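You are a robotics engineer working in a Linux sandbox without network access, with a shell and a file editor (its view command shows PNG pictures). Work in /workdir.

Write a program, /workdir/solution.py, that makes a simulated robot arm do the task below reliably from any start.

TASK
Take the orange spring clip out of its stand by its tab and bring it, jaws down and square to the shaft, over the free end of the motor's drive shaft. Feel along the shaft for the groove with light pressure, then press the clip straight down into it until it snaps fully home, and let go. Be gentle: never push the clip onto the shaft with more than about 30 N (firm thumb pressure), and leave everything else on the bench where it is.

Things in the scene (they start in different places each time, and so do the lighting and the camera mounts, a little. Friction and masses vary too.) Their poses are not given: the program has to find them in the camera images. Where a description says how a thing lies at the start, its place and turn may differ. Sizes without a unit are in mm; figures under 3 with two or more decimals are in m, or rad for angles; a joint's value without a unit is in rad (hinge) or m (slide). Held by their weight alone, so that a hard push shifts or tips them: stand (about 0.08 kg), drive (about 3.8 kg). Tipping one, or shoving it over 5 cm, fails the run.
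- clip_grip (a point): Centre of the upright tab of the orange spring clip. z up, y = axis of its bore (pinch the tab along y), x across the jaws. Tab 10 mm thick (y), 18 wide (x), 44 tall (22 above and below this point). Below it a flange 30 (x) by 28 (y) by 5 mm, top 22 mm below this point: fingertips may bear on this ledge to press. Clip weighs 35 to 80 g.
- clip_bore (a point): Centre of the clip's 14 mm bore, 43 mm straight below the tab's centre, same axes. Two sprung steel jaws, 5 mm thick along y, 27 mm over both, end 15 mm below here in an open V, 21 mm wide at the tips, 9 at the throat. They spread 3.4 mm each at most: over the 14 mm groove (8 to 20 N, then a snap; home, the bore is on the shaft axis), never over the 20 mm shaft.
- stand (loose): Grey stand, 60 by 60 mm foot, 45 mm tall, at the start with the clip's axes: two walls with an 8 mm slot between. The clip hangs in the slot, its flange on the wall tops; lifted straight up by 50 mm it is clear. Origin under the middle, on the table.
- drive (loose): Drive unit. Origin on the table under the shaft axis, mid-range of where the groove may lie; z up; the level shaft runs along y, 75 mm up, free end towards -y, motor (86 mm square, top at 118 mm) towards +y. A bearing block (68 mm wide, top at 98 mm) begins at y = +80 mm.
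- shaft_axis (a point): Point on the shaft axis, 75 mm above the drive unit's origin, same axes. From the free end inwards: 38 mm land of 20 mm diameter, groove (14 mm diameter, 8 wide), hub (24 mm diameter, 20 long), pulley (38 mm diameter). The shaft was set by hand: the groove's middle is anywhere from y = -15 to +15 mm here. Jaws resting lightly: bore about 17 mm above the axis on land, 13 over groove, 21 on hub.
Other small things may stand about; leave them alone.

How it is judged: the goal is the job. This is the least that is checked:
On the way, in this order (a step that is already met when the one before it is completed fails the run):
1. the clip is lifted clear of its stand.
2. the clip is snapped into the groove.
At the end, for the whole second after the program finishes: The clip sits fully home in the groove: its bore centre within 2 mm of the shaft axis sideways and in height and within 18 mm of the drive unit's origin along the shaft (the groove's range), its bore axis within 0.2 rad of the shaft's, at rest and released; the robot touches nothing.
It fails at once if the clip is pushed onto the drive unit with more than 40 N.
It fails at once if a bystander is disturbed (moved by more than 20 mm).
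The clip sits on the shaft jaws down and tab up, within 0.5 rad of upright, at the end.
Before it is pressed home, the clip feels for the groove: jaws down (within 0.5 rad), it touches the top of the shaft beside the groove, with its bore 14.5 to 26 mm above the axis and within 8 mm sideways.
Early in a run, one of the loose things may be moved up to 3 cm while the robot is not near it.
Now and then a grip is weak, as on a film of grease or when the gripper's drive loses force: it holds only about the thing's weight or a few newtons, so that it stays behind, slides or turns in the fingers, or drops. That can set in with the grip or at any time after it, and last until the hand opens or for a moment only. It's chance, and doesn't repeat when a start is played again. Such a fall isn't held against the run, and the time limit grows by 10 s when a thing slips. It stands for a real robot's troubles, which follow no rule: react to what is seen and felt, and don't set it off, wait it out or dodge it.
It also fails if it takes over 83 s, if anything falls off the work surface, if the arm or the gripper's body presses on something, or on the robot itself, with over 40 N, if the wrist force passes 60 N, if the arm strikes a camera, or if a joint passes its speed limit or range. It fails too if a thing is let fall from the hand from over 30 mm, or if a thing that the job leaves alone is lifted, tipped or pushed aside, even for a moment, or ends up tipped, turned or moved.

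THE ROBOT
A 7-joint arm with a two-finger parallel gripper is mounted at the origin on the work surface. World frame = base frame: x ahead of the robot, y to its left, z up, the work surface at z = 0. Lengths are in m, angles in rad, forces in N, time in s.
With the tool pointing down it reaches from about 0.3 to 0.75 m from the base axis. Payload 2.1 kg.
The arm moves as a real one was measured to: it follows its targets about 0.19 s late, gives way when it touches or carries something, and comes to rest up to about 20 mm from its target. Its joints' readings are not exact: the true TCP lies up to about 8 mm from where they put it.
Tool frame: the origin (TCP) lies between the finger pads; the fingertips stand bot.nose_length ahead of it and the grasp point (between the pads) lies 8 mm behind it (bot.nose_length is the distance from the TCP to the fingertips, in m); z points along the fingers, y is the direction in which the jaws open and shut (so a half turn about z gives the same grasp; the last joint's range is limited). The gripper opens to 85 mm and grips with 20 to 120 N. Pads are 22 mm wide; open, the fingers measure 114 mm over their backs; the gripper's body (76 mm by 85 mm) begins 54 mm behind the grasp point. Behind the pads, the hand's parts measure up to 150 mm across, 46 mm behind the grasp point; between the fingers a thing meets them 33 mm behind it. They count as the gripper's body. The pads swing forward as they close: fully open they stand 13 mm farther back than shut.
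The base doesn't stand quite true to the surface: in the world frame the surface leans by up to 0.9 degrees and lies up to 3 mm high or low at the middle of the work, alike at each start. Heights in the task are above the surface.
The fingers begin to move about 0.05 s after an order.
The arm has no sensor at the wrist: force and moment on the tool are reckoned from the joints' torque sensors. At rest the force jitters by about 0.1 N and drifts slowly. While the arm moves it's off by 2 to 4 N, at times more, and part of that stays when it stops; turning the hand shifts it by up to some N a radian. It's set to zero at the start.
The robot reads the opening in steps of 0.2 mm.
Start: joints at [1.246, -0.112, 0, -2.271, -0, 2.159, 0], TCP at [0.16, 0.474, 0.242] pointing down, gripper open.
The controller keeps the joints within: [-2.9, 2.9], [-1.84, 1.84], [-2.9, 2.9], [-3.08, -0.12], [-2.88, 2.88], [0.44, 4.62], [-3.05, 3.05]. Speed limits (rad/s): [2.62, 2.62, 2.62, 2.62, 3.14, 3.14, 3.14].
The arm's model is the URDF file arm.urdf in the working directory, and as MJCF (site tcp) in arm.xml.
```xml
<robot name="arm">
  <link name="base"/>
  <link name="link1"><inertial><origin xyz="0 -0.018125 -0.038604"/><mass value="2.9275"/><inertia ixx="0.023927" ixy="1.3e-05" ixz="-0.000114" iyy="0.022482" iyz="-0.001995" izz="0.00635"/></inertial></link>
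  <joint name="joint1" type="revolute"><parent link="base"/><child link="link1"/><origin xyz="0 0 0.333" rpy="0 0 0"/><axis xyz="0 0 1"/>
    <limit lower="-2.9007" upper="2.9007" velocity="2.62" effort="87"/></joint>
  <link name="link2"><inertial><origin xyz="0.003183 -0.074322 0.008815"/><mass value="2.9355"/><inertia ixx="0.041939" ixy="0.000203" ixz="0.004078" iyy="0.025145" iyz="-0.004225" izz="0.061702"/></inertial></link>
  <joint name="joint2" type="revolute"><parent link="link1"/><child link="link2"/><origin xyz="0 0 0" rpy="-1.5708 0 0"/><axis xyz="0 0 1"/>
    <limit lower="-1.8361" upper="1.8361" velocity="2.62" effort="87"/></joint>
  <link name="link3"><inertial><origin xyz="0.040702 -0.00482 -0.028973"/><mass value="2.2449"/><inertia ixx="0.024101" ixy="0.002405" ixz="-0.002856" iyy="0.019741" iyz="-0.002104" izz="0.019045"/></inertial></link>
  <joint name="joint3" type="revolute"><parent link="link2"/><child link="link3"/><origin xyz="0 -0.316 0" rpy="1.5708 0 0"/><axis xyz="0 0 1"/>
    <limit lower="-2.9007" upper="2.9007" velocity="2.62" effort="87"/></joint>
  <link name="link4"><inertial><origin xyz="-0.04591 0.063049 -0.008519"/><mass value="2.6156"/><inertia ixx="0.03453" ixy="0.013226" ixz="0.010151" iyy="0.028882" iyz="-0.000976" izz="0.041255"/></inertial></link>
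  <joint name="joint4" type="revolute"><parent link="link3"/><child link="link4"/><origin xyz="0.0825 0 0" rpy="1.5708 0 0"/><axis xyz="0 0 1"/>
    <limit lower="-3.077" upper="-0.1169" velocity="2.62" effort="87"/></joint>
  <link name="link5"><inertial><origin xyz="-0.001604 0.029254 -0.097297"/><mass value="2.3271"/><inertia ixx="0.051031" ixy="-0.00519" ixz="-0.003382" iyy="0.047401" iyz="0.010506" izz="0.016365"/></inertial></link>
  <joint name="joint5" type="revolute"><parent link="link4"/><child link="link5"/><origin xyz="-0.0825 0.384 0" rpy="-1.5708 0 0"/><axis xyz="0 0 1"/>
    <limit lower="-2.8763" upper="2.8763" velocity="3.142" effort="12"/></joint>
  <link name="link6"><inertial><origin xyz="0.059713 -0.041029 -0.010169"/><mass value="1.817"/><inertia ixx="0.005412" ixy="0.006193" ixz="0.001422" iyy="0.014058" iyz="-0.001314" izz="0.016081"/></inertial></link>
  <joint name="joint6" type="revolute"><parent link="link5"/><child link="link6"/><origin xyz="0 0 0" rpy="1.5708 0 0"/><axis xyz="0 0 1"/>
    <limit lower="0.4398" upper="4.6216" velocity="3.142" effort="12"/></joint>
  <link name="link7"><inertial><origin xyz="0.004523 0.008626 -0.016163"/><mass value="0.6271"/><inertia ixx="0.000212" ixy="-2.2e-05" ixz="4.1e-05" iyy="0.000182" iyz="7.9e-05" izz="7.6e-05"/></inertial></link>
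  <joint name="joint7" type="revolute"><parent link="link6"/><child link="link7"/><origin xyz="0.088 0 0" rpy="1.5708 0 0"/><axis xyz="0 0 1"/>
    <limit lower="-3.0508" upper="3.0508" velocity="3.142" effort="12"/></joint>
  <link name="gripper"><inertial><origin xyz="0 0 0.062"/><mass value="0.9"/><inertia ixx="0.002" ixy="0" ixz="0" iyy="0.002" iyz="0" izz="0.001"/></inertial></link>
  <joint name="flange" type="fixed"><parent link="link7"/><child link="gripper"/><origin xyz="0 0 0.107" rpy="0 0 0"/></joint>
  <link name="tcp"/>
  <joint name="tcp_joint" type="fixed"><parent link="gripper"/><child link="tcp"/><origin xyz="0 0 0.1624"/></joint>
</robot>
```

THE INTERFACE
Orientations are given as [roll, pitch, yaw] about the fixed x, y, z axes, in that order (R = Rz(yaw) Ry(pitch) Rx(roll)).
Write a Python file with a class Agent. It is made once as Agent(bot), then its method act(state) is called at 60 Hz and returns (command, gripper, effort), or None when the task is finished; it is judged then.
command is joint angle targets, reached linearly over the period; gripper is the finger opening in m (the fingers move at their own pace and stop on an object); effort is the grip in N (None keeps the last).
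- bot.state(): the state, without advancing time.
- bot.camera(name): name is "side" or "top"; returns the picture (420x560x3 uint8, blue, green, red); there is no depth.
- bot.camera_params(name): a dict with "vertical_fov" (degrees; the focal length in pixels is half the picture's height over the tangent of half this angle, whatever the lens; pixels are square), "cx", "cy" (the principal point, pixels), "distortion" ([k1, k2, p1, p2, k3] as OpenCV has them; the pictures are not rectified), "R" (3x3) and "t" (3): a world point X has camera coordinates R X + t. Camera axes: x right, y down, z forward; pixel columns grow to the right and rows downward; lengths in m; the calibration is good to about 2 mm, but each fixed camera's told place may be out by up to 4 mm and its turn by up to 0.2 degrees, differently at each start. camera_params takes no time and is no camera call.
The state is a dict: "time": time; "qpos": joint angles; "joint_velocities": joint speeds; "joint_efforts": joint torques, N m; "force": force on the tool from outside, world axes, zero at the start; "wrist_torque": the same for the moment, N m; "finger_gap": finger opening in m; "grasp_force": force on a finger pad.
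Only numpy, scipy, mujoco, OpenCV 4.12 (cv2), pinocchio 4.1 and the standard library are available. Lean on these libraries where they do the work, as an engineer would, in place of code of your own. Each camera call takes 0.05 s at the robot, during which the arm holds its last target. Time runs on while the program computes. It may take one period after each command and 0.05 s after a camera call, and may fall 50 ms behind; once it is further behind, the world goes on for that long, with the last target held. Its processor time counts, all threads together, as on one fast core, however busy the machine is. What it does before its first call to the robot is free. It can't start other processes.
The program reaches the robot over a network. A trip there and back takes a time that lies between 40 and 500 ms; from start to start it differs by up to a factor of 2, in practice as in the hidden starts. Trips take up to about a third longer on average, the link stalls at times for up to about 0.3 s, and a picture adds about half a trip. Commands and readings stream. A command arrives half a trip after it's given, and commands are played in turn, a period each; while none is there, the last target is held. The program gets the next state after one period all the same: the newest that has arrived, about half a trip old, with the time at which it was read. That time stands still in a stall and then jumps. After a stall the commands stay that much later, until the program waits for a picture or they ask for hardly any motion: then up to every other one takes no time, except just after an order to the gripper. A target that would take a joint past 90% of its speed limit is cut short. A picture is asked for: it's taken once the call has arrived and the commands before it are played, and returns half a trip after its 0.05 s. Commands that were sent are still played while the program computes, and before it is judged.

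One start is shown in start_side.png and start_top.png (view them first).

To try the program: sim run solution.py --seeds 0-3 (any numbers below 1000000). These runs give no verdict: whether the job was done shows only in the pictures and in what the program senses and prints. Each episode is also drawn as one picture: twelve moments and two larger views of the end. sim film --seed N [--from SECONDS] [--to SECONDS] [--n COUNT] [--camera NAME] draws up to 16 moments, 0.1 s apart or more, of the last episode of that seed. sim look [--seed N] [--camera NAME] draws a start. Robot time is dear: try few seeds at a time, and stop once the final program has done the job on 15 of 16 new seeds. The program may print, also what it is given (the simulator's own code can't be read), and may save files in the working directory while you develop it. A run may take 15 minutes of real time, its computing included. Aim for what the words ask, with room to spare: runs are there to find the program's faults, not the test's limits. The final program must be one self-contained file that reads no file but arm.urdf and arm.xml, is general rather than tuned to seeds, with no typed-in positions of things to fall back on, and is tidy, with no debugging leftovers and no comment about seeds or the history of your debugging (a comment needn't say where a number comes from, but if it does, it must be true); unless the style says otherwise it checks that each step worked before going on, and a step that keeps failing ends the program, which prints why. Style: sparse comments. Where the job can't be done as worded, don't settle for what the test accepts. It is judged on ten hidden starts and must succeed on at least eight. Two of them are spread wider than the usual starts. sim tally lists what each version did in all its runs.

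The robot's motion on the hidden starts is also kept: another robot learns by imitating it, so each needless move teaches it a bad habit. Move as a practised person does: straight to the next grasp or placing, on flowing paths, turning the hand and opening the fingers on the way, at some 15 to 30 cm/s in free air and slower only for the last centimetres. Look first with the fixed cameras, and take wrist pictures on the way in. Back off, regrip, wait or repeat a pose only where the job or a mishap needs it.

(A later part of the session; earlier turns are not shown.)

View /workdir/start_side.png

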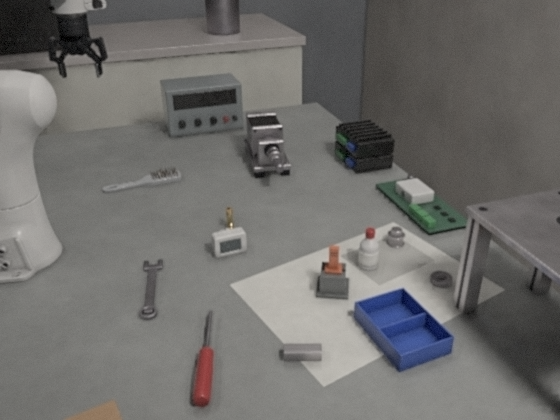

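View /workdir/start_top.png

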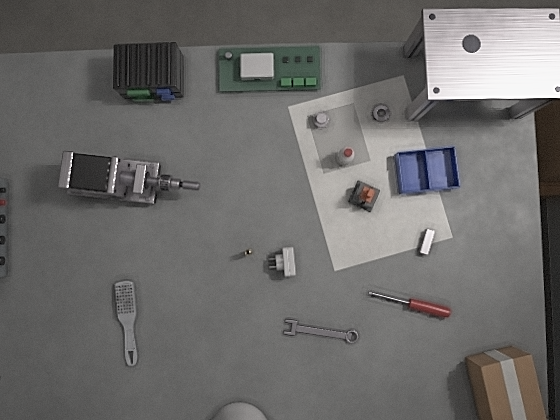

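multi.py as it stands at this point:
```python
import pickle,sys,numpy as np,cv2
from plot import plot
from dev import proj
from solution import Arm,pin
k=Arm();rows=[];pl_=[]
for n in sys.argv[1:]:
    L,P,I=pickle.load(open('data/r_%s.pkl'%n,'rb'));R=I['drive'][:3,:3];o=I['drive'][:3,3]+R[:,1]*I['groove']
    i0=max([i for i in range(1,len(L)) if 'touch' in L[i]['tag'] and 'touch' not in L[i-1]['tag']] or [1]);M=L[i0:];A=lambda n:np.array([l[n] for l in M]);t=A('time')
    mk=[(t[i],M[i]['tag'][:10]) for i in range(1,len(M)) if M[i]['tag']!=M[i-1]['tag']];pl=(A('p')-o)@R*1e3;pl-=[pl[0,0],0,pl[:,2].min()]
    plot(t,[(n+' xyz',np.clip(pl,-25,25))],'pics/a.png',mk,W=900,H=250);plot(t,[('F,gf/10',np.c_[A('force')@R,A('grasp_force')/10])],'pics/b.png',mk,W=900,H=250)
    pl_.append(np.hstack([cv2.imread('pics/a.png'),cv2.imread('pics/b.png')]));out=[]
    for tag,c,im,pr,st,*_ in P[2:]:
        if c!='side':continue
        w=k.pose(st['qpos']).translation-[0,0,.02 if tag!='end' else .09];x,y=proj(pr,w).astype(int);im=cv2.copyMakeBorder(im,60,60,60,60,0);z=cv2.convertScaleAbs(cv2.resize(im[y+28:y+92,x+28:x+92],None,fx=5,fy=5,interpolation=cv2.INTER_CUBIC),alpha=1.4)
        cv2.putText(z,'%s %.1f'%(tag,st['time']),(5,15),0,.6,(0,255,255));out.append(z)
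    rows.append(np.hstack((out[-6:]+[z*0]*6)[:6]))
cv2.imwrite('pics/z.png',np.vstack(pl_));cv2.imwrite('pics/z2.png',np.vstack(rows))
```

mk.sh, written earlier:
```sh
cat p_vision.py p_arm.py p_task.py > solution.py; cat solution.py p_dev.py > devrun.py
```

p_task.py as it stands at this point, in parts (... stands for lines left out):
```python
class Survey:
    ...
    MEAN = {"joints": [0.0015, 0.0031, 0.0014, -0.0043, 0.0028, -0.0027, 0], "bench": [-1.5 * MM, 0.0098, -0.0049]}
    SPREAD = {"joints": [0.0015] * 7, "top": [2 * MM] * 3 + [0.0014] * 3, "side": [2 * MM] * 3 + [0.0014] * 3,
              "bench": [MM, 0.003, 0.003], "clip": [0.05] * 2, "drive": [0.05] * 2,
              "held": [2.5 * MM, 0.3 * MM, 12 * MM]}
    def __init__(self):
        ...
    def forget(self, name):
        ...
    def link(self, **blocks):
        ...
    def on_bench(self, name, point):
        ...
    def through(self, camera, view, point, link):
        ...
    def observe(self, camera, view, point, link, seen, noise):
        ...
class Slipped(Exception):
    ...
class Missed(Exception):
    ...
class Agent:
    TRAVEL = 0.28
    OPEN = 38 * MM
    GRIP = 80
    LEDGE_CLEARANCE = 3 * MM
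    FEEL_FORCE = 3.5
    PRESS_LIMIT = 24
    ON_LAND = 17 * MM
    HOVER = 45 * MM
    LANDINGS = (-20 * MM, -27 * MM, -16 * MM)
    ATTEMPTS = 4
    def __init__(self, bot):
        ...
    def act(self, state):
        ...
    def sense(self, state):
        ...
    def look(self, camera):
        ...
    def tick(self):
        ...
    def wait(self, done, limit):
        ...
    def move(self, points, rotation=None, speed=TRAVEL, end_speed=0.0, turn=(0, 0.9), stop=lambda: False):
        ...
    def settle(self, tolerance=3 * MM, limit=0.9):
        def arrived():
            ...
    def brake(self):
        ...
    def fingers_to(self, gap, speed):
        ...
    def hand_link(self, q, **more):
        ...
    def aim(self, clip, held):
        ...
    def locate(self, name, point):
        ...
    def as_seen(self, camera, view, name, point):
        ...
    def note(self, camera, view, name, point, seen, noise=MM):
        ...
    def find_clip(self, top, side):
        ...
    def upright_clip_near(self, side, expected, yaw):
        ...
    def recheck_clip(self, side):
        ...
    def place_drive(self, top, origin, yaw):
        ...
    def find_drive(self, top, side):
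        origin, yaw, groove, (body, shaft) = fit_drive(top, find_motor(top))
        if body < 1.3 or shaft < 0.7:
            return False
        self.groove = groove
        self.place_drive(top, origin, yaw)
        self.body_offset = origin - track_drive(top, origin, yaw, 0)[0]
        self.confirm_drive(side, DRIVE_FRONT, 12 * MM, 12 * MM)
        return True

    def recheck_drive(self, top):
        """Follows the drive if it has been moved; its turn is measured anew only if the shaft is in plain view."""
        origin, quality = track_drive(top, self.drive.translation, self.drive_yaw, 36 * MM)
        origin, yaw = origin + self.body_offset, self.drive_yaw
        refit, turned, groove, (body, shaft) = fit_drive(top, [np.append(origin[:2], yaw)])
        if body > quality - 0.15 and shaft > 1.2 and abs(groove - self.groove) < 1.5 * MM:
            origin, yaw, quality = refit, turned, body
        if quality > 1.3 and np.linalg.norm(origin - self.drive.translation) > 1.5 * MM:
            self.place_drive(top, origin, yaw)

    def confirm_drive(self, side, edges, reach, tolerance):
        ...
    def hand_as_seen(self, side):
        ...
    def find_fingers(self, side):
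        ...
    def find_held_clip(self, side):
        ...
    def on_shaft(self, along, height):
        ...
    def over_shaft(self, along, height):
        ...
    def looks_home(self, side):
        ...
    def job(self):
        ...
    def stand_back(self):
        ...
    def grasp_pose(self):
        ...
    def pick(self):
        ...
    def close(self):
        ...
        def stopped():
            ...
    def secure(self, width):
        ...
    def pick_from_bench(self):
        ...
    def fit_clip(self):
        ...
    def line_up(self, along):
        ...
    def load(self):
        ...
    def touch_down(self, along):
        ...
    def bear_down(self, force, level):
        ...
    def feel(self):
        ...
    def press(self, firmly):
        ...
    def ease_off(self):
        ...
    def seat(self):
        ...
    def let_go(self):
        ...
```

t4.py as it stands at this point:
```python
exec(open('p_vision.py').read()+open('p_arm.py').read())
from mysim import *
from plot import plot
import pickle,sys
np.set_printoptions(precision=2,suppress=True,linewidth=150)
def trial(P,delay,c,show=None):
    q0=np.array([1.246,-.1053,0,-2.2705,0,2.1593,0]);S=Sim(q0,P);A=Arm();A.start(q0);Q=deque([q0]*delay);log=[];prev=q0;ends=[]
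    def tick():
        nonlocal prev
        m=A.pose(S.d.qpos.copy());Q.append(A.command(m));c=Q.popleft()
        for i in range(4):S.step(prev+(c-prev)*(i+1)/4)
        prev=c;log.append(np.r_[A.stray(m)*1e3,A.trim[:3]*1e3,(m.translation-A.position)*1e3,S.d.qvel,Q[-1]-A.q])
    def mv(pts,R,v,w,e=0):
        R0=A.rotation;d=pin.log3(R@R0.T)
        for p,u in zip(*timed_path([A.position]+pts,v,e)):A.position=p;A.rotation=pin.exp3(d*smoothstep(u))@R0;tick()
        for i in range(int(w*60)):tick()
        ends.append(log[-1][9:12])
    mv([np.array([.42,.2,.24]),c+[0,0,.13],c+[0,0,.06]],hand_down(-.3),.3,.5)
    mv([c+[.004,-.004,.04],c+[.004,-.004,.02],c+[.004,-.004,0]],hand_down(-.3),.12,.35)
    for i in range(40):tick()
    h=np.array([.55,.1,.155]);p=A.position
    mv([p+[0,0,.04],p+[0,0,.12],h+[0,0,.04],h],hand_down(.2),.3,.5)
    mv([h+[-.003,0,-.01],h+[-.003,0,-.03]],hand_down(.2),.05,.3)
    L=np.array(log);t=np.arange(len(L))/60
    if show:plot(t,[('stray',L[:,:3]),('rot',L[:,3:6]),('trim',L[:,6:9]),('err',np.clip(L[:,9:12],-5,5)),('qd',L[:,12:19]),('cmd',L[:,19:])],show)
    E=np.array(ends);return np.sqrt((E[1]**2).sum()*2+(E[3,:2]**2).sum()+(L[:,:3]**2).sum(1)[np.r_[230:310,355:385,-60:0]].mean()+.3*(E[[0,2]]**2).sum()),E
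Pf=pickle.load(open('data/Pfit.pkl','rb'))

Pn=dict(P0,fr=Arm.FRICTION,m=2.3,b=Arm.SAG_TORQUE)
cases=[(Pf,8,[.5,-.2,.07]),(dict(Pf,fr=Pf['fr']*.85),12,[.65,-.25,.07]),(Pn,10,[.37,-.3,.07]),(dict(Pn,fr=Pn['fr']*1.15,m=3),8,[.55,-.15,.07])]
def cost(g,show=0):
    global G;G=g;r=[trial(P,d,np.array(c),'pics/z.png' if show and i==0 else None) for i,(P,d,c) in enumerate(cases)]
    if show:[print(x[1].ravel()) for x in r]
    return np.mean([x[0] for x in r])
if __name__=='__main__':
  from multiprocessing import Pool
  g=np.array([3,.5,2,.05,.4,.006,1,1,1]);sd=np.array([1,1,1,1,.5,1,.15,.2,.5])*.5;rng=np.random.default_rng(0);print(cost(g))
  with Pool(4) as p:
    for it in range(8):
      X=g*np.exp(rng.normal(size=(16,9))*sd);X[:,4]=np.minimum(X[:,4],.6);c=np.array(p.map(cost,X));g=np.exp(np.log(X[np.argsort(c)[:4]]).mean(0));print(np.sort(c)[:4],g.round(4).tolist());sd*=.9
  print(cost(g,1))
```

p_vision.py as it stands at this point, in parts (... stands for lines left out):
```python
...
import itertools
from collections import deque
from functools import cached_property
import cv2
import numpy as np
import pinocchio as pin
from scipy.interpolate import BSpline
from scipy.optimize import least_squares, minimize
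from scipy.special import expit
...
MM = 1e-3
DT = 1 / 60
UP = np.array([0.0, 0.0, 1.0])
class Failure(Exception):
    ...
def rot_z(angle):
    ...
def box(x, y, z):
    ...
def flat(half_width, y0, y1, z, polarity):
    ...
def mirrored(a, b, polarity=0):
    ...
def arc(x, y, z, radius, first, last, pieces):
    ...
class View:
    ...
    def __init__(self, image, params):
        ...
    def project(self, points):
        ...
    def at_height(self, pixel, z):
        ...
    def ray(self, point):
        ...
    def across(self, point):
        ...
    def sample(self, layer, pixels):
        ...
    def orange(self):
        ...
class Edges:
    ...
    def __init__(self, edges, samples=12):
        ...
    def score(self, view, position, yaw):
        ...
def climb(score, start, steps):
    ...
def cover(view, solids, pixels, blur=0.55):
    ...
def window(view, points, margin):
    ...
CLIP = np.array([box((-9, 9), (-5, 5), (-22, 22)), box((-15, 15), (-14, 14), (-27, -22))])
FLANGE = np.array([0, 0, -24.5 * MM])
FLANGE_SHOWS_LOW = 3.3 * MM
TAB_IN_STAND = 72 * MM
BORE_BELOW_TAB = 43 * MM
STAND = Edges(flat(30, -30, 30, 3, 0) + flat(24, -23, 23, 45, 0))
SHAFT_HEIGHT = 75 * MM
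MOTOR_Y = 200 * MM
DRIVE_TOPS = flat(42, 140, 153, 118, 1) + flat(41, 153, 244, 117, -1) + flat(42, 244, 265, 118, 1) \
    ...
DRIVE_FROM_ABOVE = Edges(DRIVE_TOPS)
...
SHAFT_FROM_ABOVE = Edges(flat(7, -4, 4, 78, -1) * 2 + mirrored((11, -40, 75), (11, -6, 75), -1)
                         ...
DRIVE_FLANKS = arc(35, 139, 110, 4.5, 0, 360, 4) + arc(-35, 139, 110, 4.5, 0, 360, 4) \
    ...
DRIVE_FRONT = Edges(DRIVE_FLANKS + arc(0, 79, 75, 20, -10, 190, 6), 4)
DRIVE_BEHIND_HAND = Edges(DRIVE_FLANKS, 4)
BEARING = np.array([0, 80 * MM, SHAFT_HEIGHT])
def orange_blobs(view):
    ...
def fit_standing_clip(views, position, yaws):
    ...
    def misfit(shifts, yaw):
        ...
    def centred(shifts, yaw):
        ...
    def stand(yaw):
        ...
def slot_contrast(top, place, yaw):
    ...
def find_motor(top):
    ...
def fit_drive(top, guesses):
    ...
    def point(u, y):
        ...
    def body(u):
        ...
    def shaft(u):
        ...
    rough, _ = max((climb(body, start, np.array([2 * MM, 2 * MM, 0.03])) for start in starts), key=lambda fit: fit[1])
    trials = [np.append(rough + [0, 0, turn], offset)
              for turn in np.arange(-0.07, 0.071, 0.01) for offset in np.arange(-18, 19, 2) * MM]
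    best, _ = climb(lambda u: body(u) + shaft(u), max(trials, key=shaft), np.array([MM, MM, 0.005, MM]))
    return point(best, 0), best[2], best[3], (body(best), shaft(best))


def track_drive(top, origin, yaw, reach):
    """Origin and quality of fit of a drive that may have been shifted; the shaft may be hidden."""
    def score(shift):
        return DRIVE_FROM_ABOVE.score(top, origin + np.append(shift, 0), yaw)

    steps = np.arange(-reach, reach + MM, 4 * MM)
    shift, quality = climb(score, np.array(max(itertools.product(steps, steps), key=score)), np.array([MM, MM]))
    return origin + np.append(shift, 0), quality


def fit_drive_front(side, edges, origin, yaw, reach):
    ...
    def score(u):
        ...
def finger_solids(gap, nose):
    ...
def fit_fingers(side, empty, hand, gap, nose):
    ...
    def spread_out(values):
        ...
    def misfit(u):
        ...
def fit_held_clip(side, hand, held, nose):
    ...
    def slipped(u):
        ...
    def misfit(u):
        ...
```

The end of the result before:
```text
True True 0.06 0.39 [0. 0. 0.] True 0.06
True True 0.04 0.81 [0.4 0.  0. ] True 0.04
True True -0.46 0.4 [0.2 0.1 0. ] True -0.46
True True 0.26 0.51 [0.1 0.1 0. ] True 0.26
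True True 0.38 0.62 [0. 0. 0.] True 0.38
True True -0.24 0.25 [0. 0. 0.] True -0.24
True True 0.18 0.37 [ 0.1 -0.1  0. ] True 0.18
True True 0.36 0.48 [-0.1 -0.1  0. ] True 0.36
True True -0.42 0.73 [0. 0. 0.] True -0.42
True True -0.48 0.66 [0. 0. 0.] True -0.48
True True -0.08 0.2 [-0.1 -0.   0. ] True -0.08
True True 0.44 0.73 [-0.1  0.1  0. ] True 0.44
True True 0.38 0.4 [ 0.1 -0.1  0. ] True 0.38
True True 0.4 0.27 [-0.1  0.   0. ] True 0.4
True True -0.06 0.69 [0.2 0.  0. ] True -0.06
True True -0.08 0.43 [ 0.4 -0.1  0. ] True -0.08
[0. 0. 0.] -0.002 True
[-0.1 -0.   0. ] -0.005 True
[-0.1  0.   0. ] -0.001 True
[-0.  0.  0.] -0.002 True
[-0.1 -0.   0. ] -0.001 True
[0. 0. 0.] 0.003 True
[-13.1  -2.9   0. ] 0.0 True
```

```bash
cd /workdir; python - <<'E'
s=open('p_task.py').read()
s=s.replace("        self.body_offset = origin - track_drive(top, origin, yaw, 0)[0]\n","")
s=s.replace("""        origin, quality = track_drive(top, self.drive.translation, self.drive_yaw, 36 * MM)
        origin, yaw = origin + self.body_offset, self.drive_yaw
""","""        yaw = self.drive_yaw
        origin, quality = track_drive(top, self.drive.translation, yaw)
""")
open('p_task.py','w').write(s)
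s=open('p_vision.py').read()
s=s.replace("def track_drive(top, origin, yaw, reach):","def track_drive(top, origin, yaw):").replace("steps = np.arange(-reach, reach + MM, 4 * MM)","steps = np.arange(-36, 37, 4) * MM")
open('p_vision.py','w').write(s)
E
sh mk.sh; sim run devrun.py --seeds 9 | tee o1.txt;  sim run devrun.py --seeds 16-20 | tee -a o1.txt; python multi.py $(awk '/^ *log/{print $2}' o1.txt)
```

View /workdir/pics/z.png

View /workdir/pics/z2.png

```text
seed 9: ran (15.76 s, 0.63 s of it while the program computed)
  peaks (forces smoothed over 0.04 s; joint_speed as a share of its limit): {'wrist_N': 8.26, 'joint_speed': 0.4}
  printed:
    0.0 fit_standing_clip ([[552.7, -127.9], [542.6, -130.5]], -0.48, 0.132) cpu 0.06
    0.0 slot_contrast 0.66 cpu 0.00
    0.0 fit_drive (array([526.769,   2.665]), 0.171, -7.6, array([2.799, 2.076])) cpu 0.07
    0.0 fit_drive_front (array([-1.3, -0.4]), 2.06) cpu 0.01
    4.1 fit_standing_clip ([[542.1, -130.9]], -0.7, 0.092) cpu 0.02
    4.1 fit_fingers (array([1.1, 1. , 2.4]), 0.054) cpu 0.04
    6.0 track_drive (array([545.1,  10.3]), 2.77) cpu 0.04
    6.0 fit_drive (array([547.579,  10.89 ]), 0.182, -16.2, array([2.72, 0.87])) cpu 0.05
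    8.1 fit_drive_front (array([-0.8, -1. ]), 1.97) cpu 0.03
    8.1 fit_held_clip (0.05, array([-2.2,  2.5]), 0.076) cpu 0.06
    12.3 fit_held_clip (0.03, array([-2.8,  2.2]), 0.069) cpu 0.09
    12.3 home True [-6.1  1.4] depth 15.9 off [-6.2 -2.   4. ]
    The clip is home.
    13.9 fit_standing_clip ([[531.3, 0.3]], 0.33, 0.077) cpu 0.02
    log 149457646
seed 9 drawn, picture: /workdir/pics/film_25_9.png
1 run
seed 16: ran (18.32 s, 0.67 s of it while the program computed)
  peaks (forces smoothed over 0.04 s; joint_speed as a share of its limit): {'wrist_N': 11.4, 'joint_speed': 0.32}
  printed:
    0.0 fit_standing_clip ([[613.4, -311.7], [616.0, -309.2]], -0.44, 0.076) cpu 0.08
    0.0 slot_contrast 0.49 cpu 0.00
    0.0 fit_drive (array([468.789, -31.78 ]), -0.092, -3.4, array([2.456, 2.612])) cpu 0.08
    0.0 fit_drive_front (array([-1.5, -0.7]), 2.62) cpu 0.01
    4.8 fit_standing_clip ([[615.5, -309.8]], -0.48, 0.061) cpu 0.03
    4.8 fit_fingers (array([1.6, 0. , 1.3]), 0.129) cpu 0.05
    6.8 track_drive (array([461.7, -49. ]), 2.36) cpu 0.07
    6.8 fit_drive (array([461.768, -49.049]), -0.092, -3.6, array([2.357, 2.586])) cpu 0.06
    9.6 fit_drive_front (array([-1.5, -0.3]), 2.27) cpu 0.04
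    9.6 fit_held_clip (-0.05, array([-0.7, -0.3]), 0.017) cpu 0.06
    14.9 fit_held_clip (-0.06, array([-0.4, -1.7]), 0.062) cpu 0.11
    14.9 home True [-3.6 -0.1] depth 16.4 off [-3.2  2.6  0.3]
    The clip is home.
    16.6 fit_standing_clip ([[455.2, -58.7]], 0.27, 0.167) cpu 0.02
    log 752565875
seed 17: ran (16.17 s, 0.78 s of it while the program computed)
  peaks (forces smoothed over 0.04 s; joint_speed as a share of its limit): {'wrist_N': 7.52, 'joint_speed': 0.35}
  printed:
    0.0 fit_standing_clip ([[562.9, -223.9], [564.5, -229.3]], 0.26, 0.05) cpu 0.09
    0.0 slot_contrast 0.24 cpu 0.00
    0.0 fit_drive (array([617.143,  32.053]), -0.069, 7.9, array([2.515, 1.793])) cpu 0.08
    0.0 fit_drive_front (array([1.7, 0.2]), 2.41) cpu 0.02
    4.3 fit_standing_clip ([[564.4, -229.7]], 0.28, 0.038) cpu 0.02
    4.3 fit_fingers (array([-2.1,  2.2,  2.3]), 0.104) cpu 0.03
    6.3 track_drive (array([617.6,  15.2]), 2.48) cpu 0.05
    6.3 fit_drive (array([617.609,  15.279]), -0.07, 7.9, array([2.485, 1.802])) cpu 0.06
    8.8 fit_drive_front (array([ 2.1, -1. ]), 1.92) cpu 0.04
    8.8 fit_held_clip (0.04, array([-3.8,  1.9]), 0.057) cpu 0.08
    12.9 fit_held_clip (0.04, array([-3.2,  1.7]), 0.046) cpu 0.08
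    12.9 home True [-2.5  1. ] depth 15.9 off [-2.8 -2.7  2.7]
    The clip is home.
    14.4 fit_standing_clip ([[618.7, 14.3]], -0.15, 0.053) cpu 0.03
    log 871274338
seed 18: ran (16.54 s, 0.47 s of it while the program computed)
  peaks (forces smoothed over 0.04 s; joint_speed as a share of its limit): {'wrist_N': 7.83, 'joint_speed': 0.3}
  printed:
    0.0 fit_standing_clip ([[550.5, -278.1], [550.6, -273.1]], 0.02, 0.069) cpu 0.08
    0.0 slot_contrast 0.59 cpu 0.00
    0.0 fit_drive (array([587.144,   5.406]), -0.251, -14.0, array([2.314, 1.904])) cpu 0.12
    0.0 fit_drive_front (array([1.6, 1.6]), 2.48) cpu 0.02
    4.7 fit_standing_clip ([[550.4, -273.2]], 0.0, 0.066) cpu 0.02
    4.7 fit_fingers (array([-0.3,  1.5,  2. ]), 0.068) cpu 0.03
    6.7 track_drive (array([590.6,  34.7]), 2.54) cpu 0.06
    6.7 fit_drive (array([590.342,  34.788]), -0.252, -13.8, array([2.54 , 2.127])) cpu 0.05
    9.2 fit_drive_front (array([-0.3, -0.1]), 2.17) cpu 0.05
    9.2 fit_held_clip (0.03, array([-2.1,  1. ]), 0.013) cpu 0.07
    13.3 fit_held_clip (-0.0, array([-1.6,  0.5]), 0.047) cpu 0.06
    13.3 home True [ 0.1 -0.4] depth 15.4 off [-0.1 -3.2  1.7]
    The clip is home.
    14.8 fit_standing_clip ([[583.5, 14.6]], 0.11, 0.081) cpu 0.02
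    log 113401065
seed 19: ran (19.15 s, 0.52 s of it while the program computed)
  peaks (forces smoothed over 0.04 s; joint_speed as a share of its limit): {'wrist_N': 10.46, 'joint_speed': 0.27}
  printed:
    0.0 fit_standing_clip ([[562.0, -306.4], [560.5, -309.2]], -0.2, 0.089) cpu 0.09
    0.0 slot_contrast 0.6 cpu 0.00
    0.0 fit_drive (array([457.426, 147.53 ]), -0.26, 7.6, array([2.446, 2.014])) cpu 0.12
    0.0 fit_drive_front (array([-1.2,  2.3]), 2.38) cpu 0.02
    4.9 fit_standing_clip ([[560.2, -309.6]], -0.2, 0.066) cpu 0.03
    4.9 fit_fingers (array([2.8, 1.8, 4.6]), 0.133) cpu 0.06
    7.1 track_drive (array([476.1, 159.6]), 2.46) cpu 0.05
    7.1 fit_drive (array([476.008, 159.684]), -0.261, 7.9, array([2.459, 1.884])) cpu 0.07
    10.4 fit_drive_front (array([-0.2, -0.4]), 2.28) cpu 0.03
    10.4 fit_held_clip (0.03, array([ 0.1, -0.5]), 0.027) cpu 0.07
    15.7 fit_held_clip (-0.01, array([-1. , -0.7]), 0.033) cpu 0.05
    15.7 home True [-2.2 -1.1] depth 16.2 off [-0.8 -1.4 -0.5]
    The clip is home.
    17.3 fit_standing_clip ([[470.6, 155.7]], -0.62, 0.137) cpu 0.02
    log 458203764
seed 20: ran (16.53 s, 0.39 s of it while the program computed)
  peaks (forces smoothed over 0.04 s; joint_speed as a share of its limit): {'wrist_N': 9.71, 'joint_speed': 0.28}
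  printed:
    0.0 fit_standing_clip ([[576.5, -223.9], [574.3, -226.4]], 0.18, 0.07) cpu 0.08
    0.0 slot_contrast 0.49 cpu 0.00
    0.0 fit_drive (array([601.987, -49.1  ]), 0.016, 1.2, array([2.465, 2.291])) cpu 0.08
    0.0 fit_drive_front (array([ 1.9, -2.4]), 2.18) cpu 0.02
    4.5 fit_standing_clip ([[574.5, -226.1]], 0.2, 0.054) cpu 0.02
    4.5 fit_fingers (array([ 2.2, -0.4,  0.9]), 0.09) cpu 0.03
    6.5 track_drive (array([600.8, -72.8]), 2.41) cpu 0.05
    6.5 fit_drive (array([600.979, -72.721]), 0.016, 1.4, array([2.409, 2.327])) cpu 0.06
    8.6 fit_drive_front (array([ 0.3, -1.4]), 2.0) cpu 0.03
    8.6 fit_held_clip (-0.05, array([-0.5,  0.7]), 0.029) cpu 0.06
    13.2 fit_held_clip (-0.02, array([-1.2, -0.3]), 0.039) cpu 0.07
    13.2 home True [-4.5  0.6] depth 16.2 off [-3.2  1.4  1.6]
    The clip is home.
    14.7 fit_standing_clip ([[595.8, -76.7]], 0.18, 0.102) cpu 0.02
    log 958080752
seed 16 drawn, picture: /workdir/pics/film_30_16.png
seed 17 drawn, picture: /workdir/pics/film_30_17.png
seed 18 drawn, picture: /workdir/pics/film_30_18.png
seed 19 drawn, picture: /workdir/pics/film_30_19.png
seed 20 drawn, picture: /workdir/pics/film_30_20.png
5 run
```

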